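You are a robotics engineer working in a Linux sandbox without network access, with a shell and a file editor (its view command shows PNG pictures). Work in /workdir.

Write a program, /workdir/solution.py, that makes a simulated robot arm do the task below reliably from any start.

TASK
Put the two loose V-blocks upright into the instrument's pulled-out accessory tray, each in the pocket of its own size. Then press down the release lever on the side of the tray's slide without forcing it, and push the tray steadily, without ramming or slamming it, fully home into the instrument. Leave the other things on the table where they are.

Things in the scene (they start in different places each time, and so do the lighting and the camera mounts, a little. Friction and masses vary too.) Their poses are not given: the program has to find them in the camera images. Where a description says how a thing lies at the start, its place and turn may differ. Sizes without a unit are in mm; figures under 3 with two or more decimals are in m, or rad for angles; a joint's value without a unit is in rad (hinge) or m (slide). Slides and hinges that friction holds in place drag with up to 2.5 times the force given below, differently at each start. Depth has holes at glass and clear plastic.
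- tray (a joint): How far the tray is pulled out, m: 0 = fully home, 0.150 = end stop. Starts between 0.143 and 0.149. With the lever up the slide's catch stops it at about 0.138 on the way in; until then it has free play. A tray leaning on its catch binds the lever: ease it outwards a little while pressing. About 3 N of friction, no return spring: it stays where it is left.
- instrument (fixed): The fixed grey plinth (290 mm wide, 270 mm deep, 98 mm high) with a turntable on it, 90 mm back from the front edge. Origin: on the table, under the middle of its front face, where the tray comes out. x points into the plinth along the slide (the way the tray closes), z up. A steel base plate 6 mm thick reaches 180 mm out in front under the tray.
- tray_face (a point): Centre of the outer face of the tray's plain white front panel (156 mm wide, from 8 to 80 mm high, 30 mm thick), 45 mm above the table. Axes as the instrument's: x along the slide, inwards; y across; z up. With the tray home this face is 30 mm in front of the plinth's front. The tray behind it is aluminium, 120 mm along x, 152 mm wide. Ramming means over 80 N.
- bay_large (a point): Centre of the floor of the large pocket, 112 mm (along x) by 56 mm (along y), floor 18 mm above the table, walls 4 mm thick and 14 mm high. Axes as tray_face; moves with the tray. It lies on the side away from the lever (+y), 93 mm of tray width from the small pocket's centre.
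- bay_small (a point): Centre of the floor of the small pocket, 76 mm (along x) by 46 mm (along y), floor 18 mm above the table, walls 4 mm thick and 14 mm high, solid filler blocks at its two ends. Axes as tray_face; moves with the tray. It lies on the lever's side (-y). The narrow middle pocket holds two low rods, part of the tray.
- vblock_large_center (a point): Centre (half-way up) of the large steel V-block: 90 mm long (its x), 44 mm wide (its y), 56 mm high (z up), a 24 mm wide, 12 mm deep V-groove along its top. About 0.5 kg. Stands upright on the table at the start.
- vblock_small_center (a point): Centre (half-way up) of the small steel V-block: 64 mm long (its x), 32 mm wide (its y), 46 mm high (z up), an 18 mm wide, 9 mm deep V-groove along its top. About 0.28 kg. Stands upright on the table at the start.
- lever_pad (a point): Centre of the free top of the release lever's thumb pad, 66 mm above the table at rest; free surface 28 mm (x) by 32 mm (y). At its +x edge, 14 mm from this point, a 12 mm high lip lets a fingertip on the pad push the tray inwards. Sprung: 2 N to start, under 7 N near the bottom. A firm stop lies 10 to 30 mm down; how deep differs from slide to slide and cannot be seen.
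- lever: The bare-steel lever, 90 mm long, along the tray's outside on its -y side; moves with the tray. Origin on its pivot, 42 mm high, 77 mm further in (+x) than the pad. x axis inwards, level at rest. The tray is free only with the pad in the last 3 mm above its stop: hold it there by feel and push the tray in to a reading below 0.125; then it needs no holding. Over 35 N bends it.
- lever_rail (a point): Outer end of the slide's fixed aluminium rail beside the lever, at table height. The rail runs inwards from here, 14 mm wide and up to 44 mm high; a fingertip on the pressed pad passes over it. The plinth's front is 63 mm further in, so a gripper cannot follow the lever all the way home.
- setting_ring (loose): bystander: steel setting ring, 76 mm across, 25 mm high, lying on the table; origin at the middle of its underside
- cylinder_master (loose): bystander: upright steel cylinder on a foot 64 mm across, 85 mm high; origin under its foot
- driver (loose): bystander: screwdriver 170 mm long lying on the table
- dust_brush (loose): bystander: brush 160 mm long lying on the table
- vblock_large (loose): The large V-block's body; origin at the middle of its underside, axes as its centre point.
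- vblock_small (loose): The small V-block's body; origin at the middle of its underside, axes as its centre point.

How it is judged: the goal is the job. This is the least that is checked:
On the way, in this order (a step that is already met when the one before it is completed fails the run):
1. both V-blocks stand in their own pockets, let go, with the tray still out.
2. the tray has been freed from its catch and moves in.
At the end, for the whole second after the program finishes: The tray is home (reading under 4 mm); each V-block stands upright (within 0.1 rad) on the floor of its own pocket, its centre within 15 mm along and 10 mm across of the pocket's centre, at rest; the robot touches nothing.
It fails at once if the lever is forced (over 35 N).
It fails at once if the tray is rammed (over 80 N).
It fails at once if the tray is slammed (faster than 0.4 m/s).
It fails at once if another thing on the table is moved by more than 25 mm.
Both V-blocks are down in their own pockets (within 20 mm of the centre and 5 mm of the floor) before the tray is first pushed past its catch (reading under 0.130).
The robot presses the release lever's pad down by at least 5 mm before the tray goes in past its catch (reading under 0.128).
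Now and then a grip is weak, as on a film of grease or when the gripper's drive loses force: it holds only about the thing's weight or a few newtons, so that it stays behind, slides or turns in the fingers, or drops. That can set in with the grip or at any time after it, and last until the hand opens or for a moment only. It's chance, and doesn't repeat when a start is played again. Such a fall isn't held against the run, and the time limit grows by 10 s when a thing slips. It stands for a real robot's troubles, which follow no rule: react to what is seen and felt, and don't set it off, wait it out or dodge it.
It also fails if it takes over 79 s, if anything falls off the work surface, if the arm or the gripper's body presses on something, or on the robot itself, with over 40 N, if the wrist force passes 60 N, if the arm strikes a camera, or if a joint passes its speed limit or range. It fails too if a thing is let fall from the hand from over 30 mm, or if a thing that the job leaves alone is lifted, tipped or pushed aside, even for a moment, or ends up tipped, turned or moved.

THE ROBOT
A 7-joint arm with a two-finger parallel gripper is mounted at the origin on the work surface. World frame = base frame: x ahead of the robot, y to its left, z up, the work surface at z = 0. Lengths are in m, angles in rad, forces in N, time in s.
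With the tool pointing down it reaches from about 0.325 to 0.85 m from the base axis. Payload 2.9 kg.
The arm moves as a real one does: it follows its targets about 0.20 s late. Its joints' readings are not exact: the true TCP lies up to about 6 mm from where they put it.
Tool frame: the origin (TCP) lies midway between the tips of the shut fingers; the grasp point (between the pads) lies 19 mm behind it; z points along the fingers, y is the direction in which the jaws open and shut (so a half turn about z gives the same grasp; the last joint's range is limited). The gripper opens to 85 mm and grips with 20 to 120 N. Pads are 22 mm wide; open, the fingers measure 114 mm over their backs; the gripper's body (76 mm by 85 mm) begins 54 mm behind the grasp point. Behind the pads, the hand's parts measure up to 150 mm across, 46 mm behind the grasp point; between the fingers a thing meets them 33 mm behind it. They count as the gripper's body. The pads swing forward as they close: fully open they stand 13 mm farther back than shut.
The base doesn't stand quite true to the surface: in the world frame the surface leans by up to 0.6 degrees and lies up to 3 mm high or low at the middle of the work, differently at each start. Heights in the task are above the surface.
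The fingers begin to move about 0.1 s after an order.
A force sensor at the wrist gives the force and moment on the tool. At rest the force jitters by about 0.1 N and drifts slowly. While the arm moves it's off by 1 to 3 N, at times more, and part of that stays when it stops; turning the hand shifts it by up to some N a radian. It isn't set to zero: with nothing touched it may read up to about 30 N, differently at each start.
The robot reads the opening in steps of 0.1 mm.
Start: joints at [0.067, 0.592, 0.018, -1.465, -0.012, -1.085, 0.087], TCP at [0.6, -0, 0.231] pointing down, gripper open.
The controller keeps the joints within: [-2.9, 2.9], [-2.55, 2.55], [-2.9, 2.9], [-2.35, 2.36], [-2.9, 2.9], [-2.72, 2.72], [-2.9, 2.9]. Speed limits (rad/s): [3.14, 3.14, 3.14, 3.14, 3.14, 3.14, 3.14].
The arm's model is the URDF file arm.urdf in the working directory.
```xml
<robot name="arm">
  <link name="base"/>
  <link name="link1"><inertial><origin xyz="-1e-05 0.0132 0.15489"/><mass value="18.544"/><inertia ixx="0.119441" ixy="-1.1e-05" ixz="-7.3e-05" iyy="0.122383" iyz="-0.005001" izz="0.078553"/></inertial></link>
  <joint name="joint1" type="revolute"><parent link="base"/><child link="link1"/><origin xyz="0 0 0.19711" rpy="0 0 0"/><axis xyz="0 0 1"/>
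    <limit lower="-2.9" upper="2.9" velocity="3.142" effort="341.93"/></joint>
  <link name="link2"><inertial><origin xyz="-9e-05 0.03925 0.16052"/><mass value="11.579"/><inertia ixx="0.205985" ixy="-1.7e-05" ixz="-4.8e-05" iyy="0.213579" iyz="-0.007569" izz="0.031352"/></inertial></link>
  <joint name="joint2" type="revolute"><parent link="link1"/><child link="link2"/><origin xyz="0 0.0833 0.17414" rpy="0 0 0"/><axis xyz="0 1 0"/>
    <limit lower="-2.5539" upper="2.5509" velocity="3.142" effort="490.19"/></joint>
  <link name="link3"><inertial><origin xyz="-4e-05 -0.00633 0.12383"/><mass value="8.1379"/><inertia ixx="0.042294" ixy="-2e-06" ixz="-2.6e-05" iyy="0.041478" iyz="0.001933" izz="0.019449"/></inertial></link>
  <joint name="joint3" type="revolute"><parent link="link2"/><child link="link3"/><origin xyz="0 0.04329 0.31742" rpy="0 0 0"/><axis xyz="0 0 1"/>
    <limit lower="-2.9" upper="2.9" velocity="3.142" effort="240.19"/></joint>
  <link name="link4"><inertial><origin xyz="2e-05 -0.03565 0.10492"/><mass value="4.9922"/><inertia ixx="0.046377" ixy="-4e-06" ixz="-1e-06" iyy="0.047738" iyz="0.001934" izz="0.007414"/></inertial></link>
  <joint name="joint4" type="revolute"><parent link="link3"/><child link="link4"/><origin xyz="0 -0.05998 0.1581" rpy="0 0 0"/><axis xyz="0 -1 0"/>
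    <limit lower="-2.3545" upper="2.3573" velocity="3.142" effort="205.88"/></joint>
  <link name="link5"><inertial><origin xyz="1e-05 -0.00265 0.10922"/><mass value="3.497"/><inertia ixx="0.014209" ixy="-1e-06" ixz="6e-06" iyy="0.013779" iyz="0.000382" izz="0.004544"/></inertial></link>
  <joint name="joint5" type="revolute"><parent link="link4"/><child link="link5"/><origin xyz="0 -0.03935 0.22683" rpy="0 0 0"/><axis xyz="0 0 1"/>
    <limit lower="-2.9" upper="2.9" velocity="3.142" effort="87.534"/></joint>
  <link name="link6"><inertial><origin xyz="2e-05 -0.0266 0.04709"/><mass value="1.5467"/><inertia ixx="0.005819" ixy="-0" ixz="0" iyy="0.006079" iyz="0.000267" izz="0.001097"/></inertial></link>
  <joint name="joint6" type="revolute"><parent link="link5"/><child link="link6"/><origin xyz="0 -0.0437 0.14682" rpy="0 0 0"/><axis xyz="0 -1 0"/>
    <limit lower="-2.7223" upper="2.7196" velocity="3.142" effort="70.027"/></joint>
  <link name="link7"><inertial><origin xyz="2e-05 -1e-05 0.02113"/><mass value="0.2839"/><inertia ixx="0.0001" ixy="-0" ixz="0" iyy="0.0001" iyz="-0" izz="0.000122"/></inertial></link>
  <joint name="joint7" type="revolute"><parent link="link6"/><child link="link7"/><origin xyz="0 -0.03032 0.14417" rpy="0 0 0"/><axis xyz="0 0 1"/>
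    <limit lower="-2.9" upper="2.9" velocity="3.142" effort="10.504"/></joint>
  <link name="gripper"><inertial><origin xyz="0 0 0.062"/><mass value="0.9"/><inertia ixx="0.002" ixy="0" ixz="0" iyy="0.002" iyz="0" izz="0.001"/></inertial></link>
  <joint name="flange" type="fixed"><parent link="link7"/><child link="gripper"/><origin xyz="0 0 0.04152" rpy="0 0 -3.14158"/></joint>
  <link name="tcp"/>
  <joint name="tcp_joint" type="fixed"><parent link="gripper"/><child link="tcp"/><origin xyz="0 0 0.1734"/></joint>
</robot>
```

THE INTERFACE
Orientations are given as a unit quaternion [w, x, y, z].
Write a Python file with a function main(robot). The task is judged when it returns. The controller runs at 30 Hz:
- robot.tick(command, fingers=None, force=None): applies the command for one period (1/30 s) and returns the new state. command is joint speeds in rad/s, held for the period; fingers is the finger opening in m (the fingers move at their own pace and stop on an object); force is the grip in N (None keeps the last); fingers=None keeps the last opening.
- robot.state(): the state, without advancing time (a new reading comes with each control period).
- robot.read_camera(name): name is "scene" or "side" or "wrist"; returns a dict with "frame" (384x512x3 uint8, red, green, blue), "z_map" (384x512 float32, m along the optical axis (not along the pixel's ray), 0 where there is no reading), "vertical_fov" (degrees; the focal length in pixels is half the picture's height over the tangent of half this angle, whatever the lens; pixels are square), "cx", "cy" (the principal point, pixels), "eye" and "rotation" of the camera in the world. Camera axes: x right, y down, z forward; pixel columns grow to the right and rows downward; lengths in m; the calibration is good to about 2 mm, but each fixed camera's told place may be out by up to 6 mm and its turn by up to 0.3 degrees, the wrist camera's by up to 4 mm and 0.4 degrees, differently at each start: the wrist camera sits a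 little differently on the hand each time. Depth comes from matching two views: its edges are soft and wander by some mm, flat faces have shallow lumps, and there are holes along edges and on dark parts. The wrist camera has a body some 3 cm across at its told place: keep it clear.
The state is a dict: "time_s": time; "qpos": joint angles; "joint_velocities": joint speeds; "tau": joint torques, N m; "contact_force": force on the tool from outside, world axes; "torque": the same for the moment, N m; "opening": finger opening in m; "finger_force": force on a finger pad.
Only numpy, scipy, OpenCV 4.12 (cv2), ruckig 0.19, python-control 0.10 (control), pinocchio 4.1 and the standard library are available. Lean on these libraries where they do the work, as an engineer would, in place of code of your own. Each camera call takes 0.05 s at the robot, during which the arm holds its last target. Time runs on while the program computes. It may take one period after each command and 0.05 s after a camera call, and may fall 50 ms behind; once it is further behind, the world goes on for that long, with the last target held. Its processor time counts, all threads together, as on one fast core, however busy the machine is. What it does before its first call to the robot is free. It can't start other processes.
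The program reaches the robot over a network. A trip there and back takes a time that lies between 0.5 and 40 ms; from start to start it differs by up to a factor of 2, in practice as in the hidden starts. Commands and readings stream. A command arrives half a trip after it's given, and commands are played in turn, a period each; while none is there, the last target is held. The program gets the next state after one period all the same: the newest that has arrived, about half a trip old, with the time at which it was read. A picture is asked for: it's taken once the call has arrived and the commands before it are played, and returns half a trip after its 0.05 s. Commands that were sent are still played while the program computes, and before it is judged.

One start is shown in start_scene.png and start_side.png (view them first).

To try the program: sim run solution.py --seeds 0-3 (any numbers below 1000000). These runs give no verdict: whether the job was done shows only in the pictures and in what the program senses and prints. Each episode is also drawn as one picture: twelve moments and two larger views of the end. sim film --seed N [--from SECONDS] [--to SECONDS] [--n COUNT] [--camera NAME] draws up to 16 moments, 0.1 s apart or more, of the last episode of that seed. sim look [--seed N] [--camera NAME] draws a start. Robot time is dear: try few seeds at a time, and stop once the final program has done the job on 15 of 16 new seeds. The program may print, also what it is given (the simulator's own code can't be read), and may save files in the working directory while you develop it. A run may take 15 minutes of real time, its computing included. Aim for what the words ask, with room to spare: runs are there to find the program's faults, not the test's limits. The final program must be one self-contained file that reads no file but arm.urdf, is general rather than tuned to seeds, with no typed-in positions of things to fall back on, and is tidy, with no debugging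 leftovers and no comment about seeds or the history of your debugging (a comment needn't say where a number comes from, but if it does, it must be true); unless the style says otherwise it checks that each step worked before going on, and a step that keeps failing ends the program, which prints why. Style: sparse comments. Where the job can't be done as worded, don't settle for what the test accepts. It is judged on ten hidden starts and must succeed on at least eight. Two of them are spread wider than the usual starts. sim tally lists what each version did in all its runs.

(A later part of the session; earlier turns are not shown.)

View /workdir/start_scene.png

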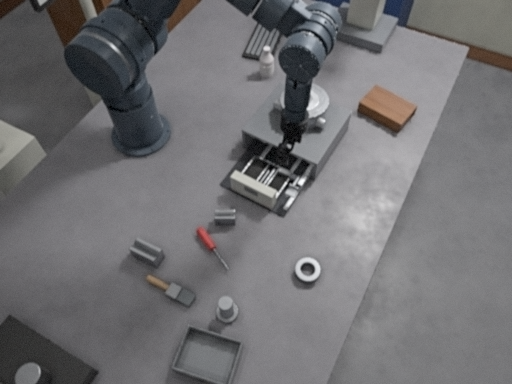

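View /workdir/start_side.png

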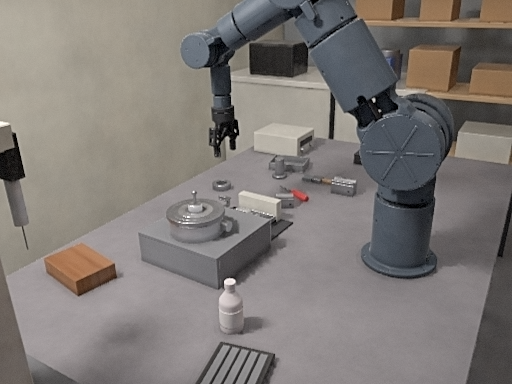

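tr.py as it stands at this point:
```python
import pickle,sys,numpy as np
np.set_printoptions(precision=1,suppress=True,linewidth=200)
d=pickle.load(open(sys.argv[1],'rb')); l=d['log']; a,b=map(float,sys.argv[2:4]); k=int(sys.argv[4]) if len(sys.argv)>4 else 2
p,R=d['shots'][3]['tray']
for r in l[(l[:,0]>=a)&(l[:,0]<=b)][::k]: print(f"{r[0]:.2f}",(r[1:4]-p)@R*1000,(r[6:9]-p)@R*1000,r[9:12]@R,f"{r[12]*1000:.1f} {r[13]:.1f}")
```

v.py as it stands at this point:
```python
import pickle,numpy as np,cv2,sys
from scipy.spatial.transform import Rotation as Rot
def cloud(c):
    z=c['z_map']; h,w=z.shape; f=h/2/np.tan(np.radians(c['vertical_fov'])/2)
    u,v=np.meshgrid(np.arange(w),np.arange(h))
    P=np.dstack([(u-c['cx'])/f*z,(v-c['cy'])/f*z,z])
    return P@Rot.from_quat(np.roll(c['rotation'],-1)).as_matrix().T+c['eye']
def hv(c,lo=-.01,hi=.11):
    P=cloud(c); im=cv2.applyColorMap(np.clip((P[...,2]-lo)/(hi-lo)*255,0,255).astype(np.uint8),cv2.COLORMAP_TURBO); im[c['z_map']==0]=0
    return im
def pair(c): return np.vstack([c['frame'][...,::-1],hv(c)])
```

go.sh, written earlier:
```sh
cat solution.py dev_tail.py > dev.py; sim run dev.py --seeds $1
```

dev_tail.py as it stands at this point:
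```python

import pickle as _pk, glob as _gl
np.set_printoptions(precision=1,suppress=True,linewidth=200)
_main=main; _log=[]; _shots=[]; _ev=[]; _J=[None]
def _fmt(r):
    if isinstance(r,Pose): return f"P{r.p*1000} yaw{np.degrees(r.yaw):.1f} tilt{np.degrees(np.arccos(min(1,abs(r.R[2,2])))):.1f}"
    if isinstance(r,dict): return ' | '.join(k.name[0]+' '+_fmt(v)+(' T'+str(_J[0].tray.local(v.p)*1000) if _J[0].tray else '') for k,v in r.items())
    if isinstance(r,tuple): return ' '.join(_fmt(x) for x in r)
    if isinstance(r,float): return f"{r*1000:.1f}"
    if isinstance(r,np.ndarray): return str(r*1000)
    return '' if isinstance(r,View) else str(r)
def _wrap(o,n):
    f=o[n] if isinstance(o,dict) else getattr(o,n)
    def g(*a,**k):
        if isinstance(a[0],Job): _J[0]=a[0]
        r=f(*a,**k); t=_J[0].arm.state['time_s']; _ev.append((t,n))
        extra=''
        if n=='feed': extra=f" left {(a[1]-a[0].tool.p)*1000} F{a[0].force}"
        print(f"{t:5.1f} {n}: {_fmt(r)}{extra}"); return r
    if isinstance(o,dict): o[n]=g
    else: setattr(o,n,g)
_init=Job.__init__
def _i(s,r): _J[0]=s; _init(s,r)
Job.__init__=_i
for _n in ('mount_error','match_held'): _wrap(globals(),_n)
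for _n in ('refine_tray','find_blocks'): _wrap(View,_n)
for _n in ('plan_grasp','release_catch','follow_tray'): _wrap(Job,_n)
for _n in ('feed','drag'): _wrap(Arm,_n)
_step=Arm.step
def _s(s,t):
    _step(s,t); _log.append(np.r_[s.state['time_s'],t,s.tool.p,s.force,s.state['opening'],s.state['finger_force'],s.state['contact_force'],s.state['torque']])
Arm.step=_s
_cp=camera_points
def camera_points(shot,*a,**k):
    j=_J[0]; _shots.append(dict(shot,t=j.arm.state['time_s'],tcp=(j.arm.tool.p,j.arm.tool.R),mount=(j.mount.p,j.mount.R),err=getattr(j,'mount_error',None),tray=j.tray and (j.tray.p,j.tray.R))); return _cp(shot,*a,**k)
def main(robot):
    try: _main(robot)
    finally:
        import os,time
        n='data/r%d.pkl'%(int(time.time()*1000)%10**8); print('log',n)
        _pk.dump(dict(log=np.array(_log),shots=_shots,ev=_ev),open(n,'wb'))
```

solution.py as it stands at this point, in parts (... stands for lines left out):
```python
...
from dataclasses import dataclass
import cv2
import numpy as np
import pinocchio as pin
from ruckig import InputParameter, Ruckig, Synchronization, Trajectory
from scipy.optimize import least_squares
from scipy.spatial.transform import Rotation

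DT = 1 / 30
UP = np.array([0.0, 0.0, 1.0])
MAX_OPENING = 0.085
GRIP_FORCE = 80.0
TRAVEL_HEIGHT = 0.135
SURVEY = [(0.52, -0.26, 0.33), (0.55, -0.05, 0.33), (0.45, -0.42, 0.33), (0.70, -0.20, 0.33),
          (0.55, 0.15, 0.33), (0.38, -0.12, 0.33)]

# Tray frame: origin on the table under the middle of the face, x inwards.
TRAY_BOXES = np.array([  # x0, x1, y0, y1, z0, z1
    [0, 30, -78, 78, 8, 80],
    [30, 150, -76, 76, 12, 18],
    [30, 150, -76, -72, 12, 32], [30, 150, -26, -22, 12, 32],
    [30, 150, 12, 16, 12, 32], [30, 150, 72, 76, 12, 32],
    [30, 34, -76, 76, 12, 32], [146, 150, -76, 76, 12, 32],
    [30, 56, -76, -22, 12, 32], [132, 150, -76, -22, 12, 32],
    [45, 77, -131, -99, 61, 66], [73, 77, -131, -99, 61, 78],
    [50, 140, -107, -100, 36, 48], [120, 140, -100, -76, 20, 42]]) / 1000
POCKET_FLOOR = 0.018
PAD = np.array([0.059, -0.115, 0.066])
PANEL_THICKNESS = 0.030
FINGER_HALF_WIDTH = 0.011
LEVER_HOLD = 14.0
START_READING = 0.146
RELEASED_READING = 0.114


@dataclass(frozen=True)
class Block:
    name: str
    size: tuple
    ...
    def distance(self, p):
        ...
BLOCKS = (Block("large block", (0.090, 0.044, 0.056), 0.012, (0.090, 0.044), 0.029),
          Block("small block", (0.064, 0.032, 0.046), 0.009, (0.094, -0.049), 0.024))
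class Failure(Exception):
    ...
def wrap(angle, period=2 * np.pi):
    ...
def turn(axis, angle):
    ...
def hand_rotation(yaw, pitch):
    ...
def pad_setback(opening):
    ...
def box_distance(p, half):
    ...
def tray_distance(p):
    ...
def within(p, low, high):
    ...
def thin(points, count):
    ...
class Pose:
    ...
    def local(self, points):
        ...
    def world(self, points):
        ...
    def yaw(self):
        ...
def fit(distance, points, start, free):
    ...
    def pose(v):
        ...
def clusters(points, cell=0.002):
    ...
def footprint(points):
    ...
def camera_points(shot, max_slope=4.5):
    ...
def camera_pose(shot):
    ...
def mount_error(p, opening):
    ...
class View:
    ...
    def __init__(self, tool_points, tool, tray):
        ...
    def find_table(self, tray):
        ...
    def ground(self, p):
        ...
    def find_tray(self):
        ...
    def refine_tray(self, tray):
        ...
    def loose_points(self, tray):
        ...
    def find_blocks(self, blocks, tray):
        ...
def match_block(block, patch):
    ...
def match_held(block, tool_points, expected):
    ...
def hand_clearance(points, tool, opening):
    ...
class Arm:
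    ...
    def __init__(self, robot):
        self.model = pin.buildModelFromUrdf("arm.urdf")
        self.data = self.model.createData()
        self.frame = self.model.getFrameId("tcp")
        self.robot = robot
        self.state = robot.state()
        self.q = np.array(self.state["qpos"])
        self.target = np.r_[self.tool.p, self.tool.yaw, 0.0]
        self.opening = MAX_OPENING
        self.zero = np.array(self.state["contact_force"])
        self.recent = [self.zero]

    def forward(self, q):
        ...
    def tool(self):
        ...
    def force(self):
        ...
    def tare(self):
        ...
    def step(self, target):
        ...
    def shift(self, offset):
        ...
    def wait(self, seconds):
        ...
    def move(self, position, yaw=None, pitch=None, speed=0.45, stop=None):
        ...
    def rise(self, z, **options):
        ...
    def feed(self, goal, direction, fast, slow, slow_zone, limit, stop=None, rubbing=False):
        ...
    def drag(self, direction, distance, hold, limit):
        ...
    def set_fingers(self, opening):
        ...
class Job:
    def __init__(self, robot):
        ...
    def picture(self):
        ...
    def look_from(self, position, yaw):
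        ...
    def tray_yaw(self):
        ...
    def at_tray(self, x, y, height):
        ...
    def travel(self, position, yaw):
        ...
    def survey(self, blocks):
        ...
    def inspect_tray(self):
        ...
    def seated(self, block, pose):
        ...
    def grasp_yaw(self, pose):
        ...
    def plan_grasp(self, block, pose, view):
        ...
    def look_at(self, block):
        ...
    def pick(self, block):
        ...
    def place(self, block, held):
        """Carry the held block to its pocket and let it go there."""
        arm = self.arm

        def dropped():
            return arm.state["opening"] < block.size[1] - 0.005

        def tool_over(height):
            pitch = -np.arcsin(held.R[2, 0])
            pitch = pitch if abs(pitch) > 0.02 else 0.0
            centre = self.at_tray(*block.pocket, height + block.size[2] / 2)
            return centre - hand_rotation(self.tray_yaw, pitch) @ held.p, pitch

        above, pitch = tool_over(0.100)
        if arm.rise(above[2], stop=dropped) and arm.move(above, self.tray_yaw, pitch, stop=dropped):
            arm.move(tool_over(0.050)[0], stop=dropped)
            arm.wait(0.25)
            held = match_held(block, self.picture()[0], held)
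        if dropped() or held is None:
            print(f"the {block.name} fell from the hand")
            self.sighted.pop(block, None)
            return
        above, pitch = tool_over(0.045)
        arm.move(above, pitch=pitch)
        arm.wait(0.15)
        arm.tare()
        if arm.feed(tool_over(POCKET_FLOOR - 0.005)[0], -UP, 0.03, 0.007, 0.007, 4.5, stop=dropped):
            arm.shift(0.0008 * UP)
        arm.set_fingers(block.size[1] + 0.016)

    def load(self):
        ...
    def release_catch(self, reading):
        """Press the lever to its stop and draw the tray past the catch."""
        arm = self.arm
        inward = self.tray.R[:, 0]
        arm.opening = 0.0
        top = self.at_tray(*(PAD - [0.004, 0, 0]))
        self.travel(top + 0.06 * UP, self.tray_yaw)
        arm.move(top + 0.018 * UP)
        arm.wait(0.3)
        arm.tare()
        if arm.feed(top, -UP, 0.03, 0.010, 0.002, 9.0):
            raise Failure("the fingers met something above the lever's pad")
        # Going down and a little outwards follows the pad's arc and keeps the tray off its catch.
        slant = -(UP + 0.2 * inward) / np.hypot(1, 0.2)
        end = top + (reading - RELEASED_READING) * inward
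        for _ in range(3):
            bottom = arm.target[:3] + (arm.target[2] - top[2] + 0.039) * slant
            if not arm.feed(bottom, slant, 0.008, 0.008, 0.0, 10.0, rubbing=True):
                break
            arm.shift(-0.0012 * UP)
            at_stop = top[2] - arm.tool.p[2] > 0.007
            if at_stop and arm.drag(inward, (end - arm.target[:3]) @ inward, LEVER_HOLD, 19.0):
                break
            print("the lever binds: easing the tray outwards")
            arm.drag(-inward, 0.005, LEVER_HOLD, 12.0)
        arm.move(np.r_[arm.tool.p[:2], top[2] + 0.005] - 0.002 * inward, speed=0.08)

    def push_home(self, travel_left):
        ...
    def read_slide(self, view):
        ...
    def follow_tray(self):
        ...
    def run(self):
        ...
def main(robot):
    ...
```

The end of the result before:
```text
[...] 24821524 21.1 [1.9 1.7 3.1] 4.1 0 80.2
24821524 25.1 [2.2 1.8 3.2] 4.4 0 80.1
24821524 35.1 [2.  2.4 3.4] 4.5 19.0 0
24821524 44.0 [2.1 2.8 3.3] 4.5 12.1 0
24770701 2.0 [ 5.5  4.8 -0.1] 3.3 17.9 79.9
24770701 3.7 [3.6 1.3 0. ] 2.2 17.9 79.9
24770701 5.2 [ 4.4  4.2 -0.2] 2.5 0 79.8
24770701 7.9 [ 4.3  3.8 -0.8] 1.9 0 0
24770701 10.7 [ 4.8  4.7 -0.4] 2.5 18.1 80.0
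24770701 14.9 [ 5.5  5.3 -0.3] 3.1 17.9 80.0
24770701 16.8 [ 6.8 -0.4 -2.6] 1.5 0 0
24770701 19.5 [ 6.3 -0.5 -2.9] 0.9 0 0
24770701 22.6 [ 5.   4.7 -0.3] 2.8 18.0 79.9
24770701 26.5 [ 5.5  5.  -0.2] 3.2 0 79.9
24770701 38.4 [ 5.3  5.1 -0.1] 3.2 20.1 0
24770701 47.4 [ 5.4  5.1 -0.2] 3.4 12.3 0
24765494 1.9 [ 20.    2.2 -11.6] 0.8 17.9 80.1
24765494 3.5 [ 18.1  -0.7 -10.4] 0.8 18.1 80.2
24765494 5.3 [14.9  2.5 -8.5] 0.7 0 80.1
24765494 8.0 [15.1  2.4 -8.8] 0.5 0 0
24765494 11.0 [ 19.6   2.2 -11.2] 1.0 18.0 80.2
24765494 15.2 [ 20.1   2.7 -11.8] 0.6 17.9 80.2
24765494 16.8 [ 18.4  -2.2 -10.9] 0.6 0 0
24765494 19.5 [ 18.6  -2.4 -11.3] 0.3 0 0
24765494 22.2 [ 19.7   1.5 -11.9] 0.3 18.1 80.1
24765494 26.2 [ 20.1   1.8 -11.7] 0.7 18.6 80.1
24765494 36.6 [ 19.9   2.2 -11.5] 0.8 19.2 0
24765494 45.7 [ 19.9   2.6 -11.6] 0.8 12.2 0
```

```bash
cd /workdir; python3 - <<'E'
s=open('solution.py').read()
def rep(a,b,n=1):
    global s
    assert s.count(a)>=1,a
    s=s.replace(a,b)
def between(a,b,new):
    global s
    i=s.index(a); j=s.index(b,i); s=s[:i]+new+s[j:]
rep('MAX_OPENING = 0.085\n','START_JOINTS = np.array([0.067, 0.592, 0.018, -1.465, -0.012, -1.085, 0.087])\nMAX_OPENING = 0.085\n')
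rep('''        self.q = np.array(self.state["qpos"])
        self.target = np.r_[self.tool.p, self.tool.yaw, 0.0]
''','''        # The arm may sag at first, so its reading is not the target that the controller holds.
        reading = np.array(self.state["qpos"])
        self.q = START_JOINTS if np.abs(reading - START_JOINTS).max() < 0.04 else reading
        start = self.forward(self.q)
        self.target = np.r_[start.p, start.yaw, 0.0]
''')
between('        above, pitch = tool_over(0.100)','    def load','''        def loosened():
            return dropped() or arm.state["finger_force"] < 0.7 * GRIP_FORCE

        above, pitch = tool_over(0.100)
        if arm.rise(above[2], stop=dropped) and arm.move(above, self.tray_yaw, pitch, stop=dropped):
            arm.move(tool_over(0.046)[0], stop=dropped)
        for last_try in (False, True):
            arm.wait(0.3)
            held = None if dropped() else match_held(block, self.picture()[0], held)
            if held is None:
                print(f"the {block.name} fell from the hand")
                return
            floor, pitch = tool_over(POCKET_FLOOR - 0.006)
            if abs(pitch - arm.target[4]) > 0.02 or np.linalg.norm(floor[:2] - arm.target[:2]) > 0.002:
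                arm.move([*floor[:2], arm.target[2]], pitch=pitch)
                arm.wait(0.25)
            arm.tare()
            watch = dropped if last_try or loosened() else loosened
            if not arm.feed(floor, -UP, 0.03, 0.008, 0.010, 4.5, stop=watch) or -arm.force[2] < -4.5:
                break
        arm.shift(0.0008 * UP)
        arm.set_fingers(block.size[1] + 0.016)

''')
rep('-arm.force[2] < -4.5','arm.force[2] > 4.5')
rep('top[2] + 0.039)','top[2] + 0.042)')
rep('RELEASED_READING = 0.114','RELEASED_READING = 0.110')
rep('PAD - [0.004, 0, 0]','PAD - [0.003, 0, 0]')
open('solution.py','w').write(s)
d=open('dev_tail.py').read()
d=d.replace("        import os,time\n","""        import os,time
        L=np.array(_log); gr=(L[:,12]>.025)&(L[:,12]<.047)
        w=[round(L[i,0],1) for i in range(3,len(L)-4) if L[i-1,13]>60 and L[i,13]<=60 and L[i+4,12]<.047 and not (L[i+4,12]-L[i-1,12]>.004)]
        print('dips',w)
""")
open('dev_tail.py','w').write(d)
E
sh go.sh 7,10-16 > out.txt; grep -v -E "refine_tray|mount_error|feed: False|plan_grasp|find_blocks|release_catch" out.txt
```

```text
seed 7: stopped at 9.66 s: the program stopped with an error, or used up its computing time (9.66 s, 0.06 s of it while the program computed)
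  peaks (forces smoothed over 0.04 s; joint_speed as a share of its limit): {'wrist_N': 20.65, 'joint_speed': 0.5}
  printed:
    Traceback (most recent call last):
      File "/workdir/dev.py", line 756, in main
        try: _main(robot)
             ~~~~~^^^^^^^
      File "/workdir/dev.py", line 716, in main
        job.run()
        ~~~~~~~^^
      File "/workdir/dev.py", line 696, in run
        self.load()
        ~~~~~~~~~^^
      File "/workdir/dev.py", line 623, in load
        self.place(block, held)
        ~~~~~~~~~~^^^^^^^^^^^^^
      File "/workdir/dev.py", line 589, in place
        arm.move(tool_over(0.046)[0], stop=dropped)
        ~~~~~~~~^^^^^^^^^^^^^^^^^^^^^^^^^^^^^^^^^^^
      File "/workdir/dev.py", line 382, in move
        Ruckig(5).calculate(order, path)
        ~~~~~~~~~~~~~~~~~~~^^^^^^^^^^^^^
    ruckig.RuckigError: 
    [ruckig] error in step 1, dof: 2 input: 
    inp.synchronization = Synchronization.Phase
    inp.current_position = [0.4865156367262827, 0.02932959260034072, 0.1283751066628852, -1.681231408955048, 0]
    inp.current_velocity = [0, 0, 0, 0, 0]
    inp.current_acceleration = [0, 0, 0, 0, 0]
    inp.target_position = [0.4865156367262827, 0.02932959260034071, 0.07437510666288512, -1.681231408955048, 0]
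    inp.target_velocity = [0, 0, 0, 0, 0]
    inp.target_acceleration = [0, 0, 0, 0, 0]
    inp.max_velocity = [0.45, 0.45, 0.45, 1.7, 1]
    inp.max_acceleration = [1.2, 1.2, 1.2, 5, 3]
    inp.max_jerk = [8, 8, 8, 30, 20]
    inp.max_position = [inf, inf, inf, inf, inf]
    inp.min_position = [-inf, -inf, -inf, -inf, -inf]
    
      7.7 match_held: P[ 0.2  0.  -2.8] yaw0.0 tilt0.5
    dips []
    log data/r24921061.pkl
seed 10: ran (45.56 s, 0.22 s of it while the program computed)
  peaks (forces smoothed over 0.04 s; joint_speed as a share of its limit): {'wrist_N': 28.64, 'joint_speed': 0.66}
  printed:
      7.6 match_held: P[-0.2  0.  -3. ] yaw0.0 tilt0.1
     10.4 match_held: P[-0.3  0.  -2.9] yaw0.0 tilt0.2
     12.1 feed: True left [-0.1  1.1 -5.7] F[-1.4  1.   8.5]
     18.6 match_held: P[ 4.3  0.  -2.7] yaw0.0 tilt0.2
     21.6 match_held: P[ 4.2  0.  -2.8] yaw0.0 tilt0.1
     23.2 feed: True left [ 0.2  0.1 -5.8] F[-2.1  1.   7. ]
     30.2 feed: True left [ -0.9  -4.7 -23.5] F[-1.1  3.3 11.3]
     33.3 drag: True
     35.5 follow_tray: 113.6
     42.0 feed: True left [ 3.8 10.3  0.7] F[ -1.  -17.7  -6.5]
     44.2 follow_tray: 0.5
    done: both blocks are in their pockets and the tray is home
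    dips []
    log data/r24960391.pkl
seed 11: stopped at 10.61 s: the program stopped with an error, or used up its computing time (10.61 s)
  peaks (forces smoothed over 0.04 s; joint_speed as a share of its limit): {'wrist_N': 16.36, 'joint_speed': 0.55}
  printed:
    Traceback (most recent call last):
      File "/workdir/dev.py", line 756, in main
        try: _main(robot)
             ~~~~~^^^^^^^
      File "/workdir/dev.py", line 716, in main
        job.run()
        ~~~~~~~^^
      File "/workdir/dev.py", line 696, in run
        self.load()
        ~~~~~~~~~^^
      File "/workdir/dev.py", line 623, in load
        self.place(block, held)
        ~~~~~~~~~~^^^^^^^^^^^^^
      File "/workdir/dev.py", line 589, in place
        arm.move(tool_over(0.046)[0], stop=dropped)
        ~~~~~~~~^^^^^^^^^^^^^^^^^^^^^^^^^^^^^^^^^^^
      File "/workdir/dev.py", line 382, in move
        Ruckig(5).calculate(order, path)
        ~~~~~~~~~~~~~~~~~~~^^^^^^^^^^^^^
    ruckig.RuckigError: 
    [ruckig] error in step 1, dof: 2 input: 
    inp.synchronization = Synchronization.Phase
    inp.current_position = [0.4752115383395695, 0.01930729769664877, 0.1235394061504301, -1.762923798904785, 0]
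    inp.current_velocity = [0, 0, 0, 0, 0]
    inp.current_acceleration = [0, 0, 0, 0, 0]
    inp.target_position = [0.4752115383395695, 0.01930729769664881, 0.06953940615043011, -1.762923798904785, 0]
    inp.target_velocity = [0, 0, 0, 0, 0]
    inp.target_acceleration = [0, 0, 0, 0, 0]
    inp.max_velocity = [0.45, 0.45, 0.45, 1.7, 1]
    inp.max_acceleration = [1.2, 1.2, 1.2, 5, 3]
    inp.max_jerk = [8, 8, 8, 30, 20]
    inp.max_position = [inf, inf, inf, inf, inf]
    inp.min_position = [-inf, -inf, -inf, -inf, -inf]
    
      8.2 match_held: P[ 1.9  0.  -3.2] yaw0.0 tilt0.6
    dips []
    log data/r24922435.pkl
seed 12: ran (47.7 s, 0.21 s of it while the program computed)
  peaks (forces smoothed over 0.04 s; joint_speed as a share of its limit): {'wrist_N': 25.81, 'joint_speed': 0.57}
  printed:
      9.2 match_held: P[ 0.8  0.  -2.6] yaw0.0 tilt0.7
     12.1 match_held: P[ 0.9  0.  -2.7] yaw0.0 tilt0.7
     13.8 feed: True left [-0.   0.2 -5.5] F[-2.8 -0.5 12.5]
     20.8 match_held: P[-0.3  0.  -1.4] yaw0.0 tilt0.5
     24.2 match_held: P[-0.5  0.  -1.5] yaw0.0 tilt0.5
     25.7 feed: True left [ 2.5  1.  -6.3] F[-7.7  0.  13.3]
     32.5 feed: True left [ -0.6  -4.6 -24.5] F[-2.1  2.5 13.2]
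     35.6 drag: True
     37.7 follow_tray: 113.7
     44.1 feed: True left [ 3.2 10.9  0.6] F[ -0.7 -17.5   1.6]
     46.4 follow_tray: 0.5
    done: both blocks are in their pockets and the tray is home
    dips []
    log data/r24962067.pkl
seed 13: ran (45.61 s, 0.2 s of it while the program computed)
  peaks (forces smoothed over 0.04 s; joint_speed as a share of its limit): {'wrist_N': 22.32, 'joint_speed': 0.34}
  printed:
      8.0 match_held: P[-0.1  0.  -3. ] yaw0.0 tilt0.6
     10.9 match_held: P[-0.3  0.  -3.2] yaw0.0 tilt0.3
     12.5 feed: True left [ 0.4  0.1 -5.9] F[-1.9  1.3  9.8]
     18.9 match_held: P[-0.9  0.  -1.4] yaw0.0 tilt0.5
     21.5 match_held: P[-1.   0.  -1.5] yaw0.0 tilt0.4
     23.1 feed: True left [ 2.2  0.2 -5.9] F[-1.9  1.8 10.6]
     30.2 feed: True left [ -1.2  -4.2 -22.3] F[-3.3  3.5 11.1]
     33.2 drag: True
     35.4 follow_tray: 113.3
     42.1 feed: True left [ 2.4 10.1  0.5] F[  0.1 -16.9  -4.1]
     44.3 follow_tray: 0.6
    done: both blocks are in their pockets and the tray is home
    dips []
    log data/r24973413.pkl
seed 14: ran (46.52 s, 0.14 s of it while the program computed)
  peaks (forces smoothed over 0.04 s; joint_speed as a share of its limit): {'wrist_N': 22.49, 'joint_speed': 0.58}
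  printed:
      8.0 match_held: P[ 0.2  0.  -2.8] yaw0.0 tilt0.8
     11.2 match_held: P[ 0.1  0.  -2.9] yaw0.0 tilt0.9
     13.0 feed: True left [-0.2  0.1 -5. ] F[-2.7  1.3 13.9]
     19.7 match_held: P[ 0.8  0.  -1.2] yaw0.0 tilt0.8
     22.8 match_held: P[ 0.7  0.  -1.2] yaw0.0 tilt0.7
     24.4 feed: True left [-0.   0.2 -5.6] F[-3.  0.  9.]
     31.2 feed: True left [  0.5  -5.8 -25.8] F[-0.7 -3.3 13.5]
     34.2 drag: True
     36.5 follow_tray: 112.0
     43.0 feed: True left [ 0.8 11.   1.2] F[  3.1 -16.6  -0.6]
     45.2 follow_tray: 0.5
    done: both blocks are in their pockets and the tray is home
    dips []
    log data/r24977450.pkl
seed 15: ran (56.22 s, 0.22 s of it while the program computed)
  peaks (forces smoothed over 0.04 s; joint_speed as a share of its limit): {'wrist_N': 28.25, 'joint_speed': 0.53}
  printed:
      8.0 match_held: P[ 1.4  0.  -2.9] yaw0.0 tilt0.4
     11.2 match_held: P[ 1.   0.  -2.9] yaw0.0 tilt0.6
     12.8 feed: True left [-0.1  0.2 -6.3] F[-2.2 -0.  10.2]
     24.5 match_held: P[0.2 0.  2.6] yaw0.0 tilt0.6
    the small block did not come along
     29.5 match_held: P[ 0.4  0.  -1.5] yaw0.0 tilt0.6
     32.7 match_held: P[ 0.1  0.  -1.7] yaw0.0 tilt0.6
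     34.3 feed: True left [-0.6 -0.  -6.8] F[-2.4  1.  11.4]
     41.1 feed: True left [ -1.3  -4.9 -25.3] F[-3.7  2.9 12.2]
     44.1 drag: True
     46.3 follow_tray: 108.4
     52.7 feed: True left [ 4.5 10.5  0.3] F[ -2.5 -17.7  -0. ]
     54.9 follow_tray: -0.2
    done: both blocks are in their pockets and the tray is home
    dips [np.float64(24.2)]
    log data/r25027222.pkl
seed 16: stopped at 10.63 s: the program stopped with an error, or used up its computing time (10.63 s, 0.07 s of it while the program computed)
  peaks (forces smoothed over 0.04 s; joint_speed as a share of its limit): {'wrist_N': 14.0, 'joint_speed': 0.42}
  printed:
    Traceback (most recent call last):
      File "/workdir/dev.py", line 756, in main
        try: _main(robot)
             ~~~~~^^^^^^^
      File "/workdir/dev.py", line 716, in main
        job.run()
        ~~~~~~~^^
      File "/workdir/dev.py", line 696, in run
        self.load()
        ~~~~~~~~~^^
      File "/workdir/dev.py", line 623, in load
        self.place(block, held)
        ~~~~~~~~~~^^^^^^^^^^^^^
      File "/workdir/dev.py", line 589, in place
        arm.move(tool_over(0.046)[0], stop=dropped)
        ~~~~~~~~^^^^^^^^^^^^^^^^^^^^^^^^^^^^^^^^^^^
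      File "/workdir/dev.py", line 382, in move
        Ruckig(5).calculate(order, path)
        ~~~~~~~~~~~~~~~~~~~^^^^^^^^^^^^^
    ruckig.RuckigError: 
    [ruckig] error in step 1, dof: 2 input: 
    inp.synchronization = Synchronization.Phase
    inp.current_position = [0.4278338287677473, 0.04724727177596422, 0.1296980210850647, -1.637224375673146, 0]
    inp.current_velocity = [0, 0, 0, 0, 0]
    inp.current_acceleration = [0, 0, 0, 0, 0]
    inp.target_position = [0.4278338287677473, 0.04724727177596422, 0.07569802108506464, -1.637224375673146, 0]
    inp.target_velocity = [0, 0, 0, 0, 0]
    inp.target_acceleration = [0, 0, 0, 0, 0]
    inp.max_velocity = [0.45, 0.45, 0.45, 1.7, 1]
    inp.max_acceleration = [1.2, 1.2, 1.2, 5, 3]
    inp.max_jerk = [8, 8, 8, 30, 20]
    inp.max_position = [inf, inf, inf, inf, inf]
    inp.min_position = [-inf, -inf, -inf, -inf, -inf]
    
      8.7 match_held: P[-0.   0.  -2.5] yaw0.0 tilt0.5
    dips []
    log data/r24978318.pkl
seed 7 drawn, picture: /workdir/pics/film_23_7.png
seed 10 drawn, picture: /workdir/pics/film_23_10.png
seed 11 drawn, picture: /workdir/pics/film_23_11.png
seed 12 drawn, picture: /workdir/pics/film_23_12.png
seed 13 drawn, picture: /workdir/pics/film_23_13.png
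seed 14 drawn, picture: /workdir/pics/film_23_14.png
seed 15 drawn, picture: /workdir/pics/film_23_15.png
seed 16 drawn, picture: /workdir/pics/film_23_16.png
8 run
```

```bash
cd /workdir; sed -n '/^seed 15: ran/,/^seed 16/p' out.txt | head -32; python3 tr.py data/r25027222.pkl 23.3 26 2; python3 - <<'E'
from v import *
d=pickle.load(open('data/r25027222.pkl','rb')); S=d['shots']
cv2.imwrite('m.png',np.hstack([pair(S[i]) for i in (3,8,9,10)]))
print([round(c['t'],1) for c in S])
E
```

View /workdir/m.png

```text
seed 15: ran (56.22 s, 0.22 s of it while the program computed)
  peaks (forces smoothed over 0.04 s; joint_speed as a share of its limit): {'wrist_N': 28.25, 'joint_speed': 0.53}
  printed:
      0.0 mount_error: [ 0.4 -3.9 -1.9]
      0.0 refine_tray: P[488.6 -12.    0. ] yaw79.1 tilt0.0
      2.0 refine_tray: P[490.5 -11.9   0. ] yaw79.4 tilt0.0
      2.0 find_blocks: 
      3.8 find_blocks: l P[ 542.1 -344.2   28.1] yaw99.3 tilt0.6 T[-317.1 -112.    28.1]
      5.2 find_blocks: l P[ 540.9 -344.5   28.1] yaw99.3 tilt0.2 T[-317.6 -110.9   28.1]
      5.2 plan_grasp: P[ 540.9 -344.5   24.6] yaw-80.7 tilt0.0 62.2 36.0
      7.0 feed: False left [ 0.4 -0.  -8.3] F[-0.1  0.3  0.5]
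      8.0 match_held: P[ 1.4  0.  -2.9] yaw0.0 tilt0.4
     11.2 match_held: P[ 1.   0.  -2.9] yaw0.0 tilt0.6
     12.8 feed: True left [-0.1  0.2 -6.3] F[-2.2 -0.  10.2]
     14.9 refine_tray: P[490.7 -11.8   0. ] yaw79.1 tilt0.0
     14.9 find_blocks: l P[464.5  85.9  46.1] yaw79.2 tilt0.1 T[91.  44.1 46.1]
     16.7 find_blocks: 
     18.1 find_blocks: l P[465.3  84.9  46. ] yaw78.8 tilt0.6 T[90.2 43.2 46. ]
     19.9 find_blocks: s P[ 402.6 -402.6   23.1] yaw169.8 tilt0.5 T[-400.4   12.7   23.1]
     21.8 find_blocks: s P[ 403.9 -404.9   23.1] yaw170.4 tilt0.8 T[-402.4   11.1   23.1]
     21.8 plan_grasp: P[ 403.9 -404.9   21. ] yaw170.4 tilt0.0 50.6 28.4
     23.5 feed: False left [ 0.6 -0.4 -9.1] F[0.5 0.3 0.5]
     24.5 match_held: P[0.2 0.  2.6] yaw0.0 tilt0.6
    the small block did not come along
     25.0 feed: False left [ 0.8 -1.5 -9.3] F[-0.1  0.6 -2.4]
     26.8 find_blocks: s P[ 405.7 -407.2   23.1] yaw170.1 tilt0.3 T[-404.3    8.8   23.1]
     26.8 plan_grasp: P[ 405.7 -407.2   20.9] yaw170.1 tilt0.0 50.1 26.9
     28.5 feed: False left [ 0.6 -0.5 -9.1] F[ 0.8 -0.8  0.2]
     29.5 match_held: P[ 0.4  0.  -1.5] yaw0.0 tilt0.6
     32.7 match_held: P[ 0.1  0.  -1.7] yaw0.0 tilt0.6
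     34.3 feed: True left [-0.6 -0.  -6.8] F[-2.4  1.  11.4]
     36.3 refine_tray: P[489.8 -11.7   0. ] yaw78.7 tilt0.0
23.32 [-401.9   13.4   27.7] [-401.8   13.2   39. ] [0.1 0.  0.1] 50.7 0.0
23.38 [-401.9   13.4   23.7] [-401.8   13.4   34.9] [0.5 0.1 0.5] 50.7 0.0
23.45 [-402.    13.3   20.2] [-401.9   13.4   31. ] [ 0.  -0.4  0.6] 50.7 0.0
23.52 [-402.    13.2   18. ] [-402.    13.3   27.1] [ 0.4 -0.4  0.5] 50.7 0.0
23.58 [-402.    13.2   18. ] [-401.9   13.3   23.4] [-0.1 -0.5  0.9] 50.7 0.0
23.65 [-402.    13.2   18. ] [-401.8   13.5   20.4] [-0.  -0.1  0.7] 50.7 0.0
23.72 [-402.    13.2   18. ] [-401.7   13.6   18.7] [ 0.  -0.2  0.7] 50.7 0.0
23.78 [-402.    13.2   18. ] [-401.9   13.4   18.3] [-0.  -0.1  0.5] 42.3 0.0
23.85 [-402.    13.2   18. ] [-402.    13.3   18. ] [ 1.4 -2.   6.5] 32.3 3.4
23.92 [-402.    13.2   18. ] [-402.5   12.7   18.2] [ 3.6 -2.4 31.8] 30.6 86.3
23.98 [-402.    13.2   18.1] [-402.7   12.4   18.2] [ 1.7 -1.9 19.3] 30.6 84.5
24.05 [-402.    13.2   19.4] [-402.7   12.4   18.2] [ 2.5 -1.7 25. ] 30.6 85.0
24.12 [-402.    13.2   23. ] [-402.6   13.    17.2] [-0.5 -1.3  8.5] 30.6 86.0
24.18 [-402.    13.2   27.3] [-401.9   14.3   15.9] [-0.5 -0.7  2.6] 31.5 30.2
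24.25 [-402.    13.2   29.7] [-401.7   14.7   15.9] [-0.7 -0.5 -1.3] 31.6 25.7
24.32 [-402.    13.2   30. ] [-401.6   14.8   17.2] [ 0.7  1.1 -2.6] 31.6 24.3
24.38 [-402.    13.2   30. ] [-402.9   12.8   21.7] [-0.1 -0.5 -0.8] 31.6 20.9
24.45 [-402.    13.2   30. ] [-403.    12.5   25.7] [ 0.2  0.1 -2.4] 30.3 86.1
24.52 [-402.    13.2   30. ] [-403.2   11.7   28.4] [ 0.2 -0.5 -2.2] 30.3 86.1
24.63 [-401.9   13.3   28.5] [-402.5   12.3   29.6] [ 0.  -0.4 -2.5] 30.3 86.1
24.70 [-401.9   13.3   26.5] [-402.1   12.9   29.4] [ 0.3 -0.1 -2.4] 30.3 86.1
24.77 [-401.9   13.2   24.5] [-401.9   13.1   29. ] [ 0.  -0.3 -2.7] 30.3 86.1
24.83 [-402.    13.1   22.5] [-401.5   13.5   28.5] [-0.1 -0.3 -2.7] 30.3 86.1
24.90 [-402.1   13.    20.5] [-401.1   13.7   28. ] [ 0.1 -0.4 -2.4] 30.3 86.1
24.97 [-402.2   12.9   18.5] [-400.7   13.9   27.6] [ 0.1 -0.1 -2.4] 30.3 86.1
25.03 [-402.3   12.8   18. ] [-401.5   12.7   27. ] [ 0.4 -0.2 -1.9] 30.3 86.2
25.10 [-402.3   12.8   18. ] [-402.7   11.2   25.5] [-0.6 -0.9 -2. ] 30.3 86.2
25.17 [-402.3   12.8   18. ] [-402.5   11.8   22.7] [-0.1 -0.  -2.6] 30.3 86.2
25.23 [-402.3   12.8   18. ] [-403.2   11.1   22.5] [ 4.6 -1.3 31.3] 30.3 90.6
25.30 [-402.3   12.8   18. ] [-403.2   11.1   22.5] [ 5.2  0.1 31.7] 30.3 90.5
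25.37 [-402.3   12.8   18. ] [-402.6   12.1   20.1] [-0.4 -0.1 -0.1] 38.6 0.0
25.43 [-402.3   12.8   18. ] [-402.2   12.7   19.9] [0.6 0.3 1. ] 47.4 0.0
25.50 [-402.3   12.8   18. ] [-402.8   12.    20.1] [-0.3 -0.6  1.5] 48.0 0.0
25.57 [-402.3   12.8   18.1] [-402.4   12.6   19.1] [0.1 0.1 0.5] 48.0 0.0
25.63 [-402.3   12.8   19.4] [-402.6   12.3   19.3] [-0.2 -0.2  0.9] 48.0 0.0
25.70 [-402.3   12.8   24.2] [-402.5   12.5   18.8] [-0.3 -0.1  0.5] 48.0 0.0
25.77 [-402.3   12.8   34.2] [-402.3   12.9   18.5] [ 0.2 -0.   0.6] 48.0 0.0
25.83 [-402.3   12.8   49.3] [-402.6   13.1   18.6] [-0.2 -0.2  0.5] 48.0 0.0
25.90 [-402.3   12.8   67.9] [-402.1   14.    20.8] [-0.3 -0.4 -1.5] 48.0 0.0
25.97 [-402.3   12.8   87.4] [-400.4   16.2   30.7] [ 0.5 -0.2 -1.4] 48.0 0.0
[0.0, 0.0, 2.0, 3.8, 5.2, 8.0, 11.2, 14.9, 16.7, 18.1, 19.9, 21.8, 24.5, 26.8, 29.5, 32.7, 36.3, 46.3, 54.9]
```

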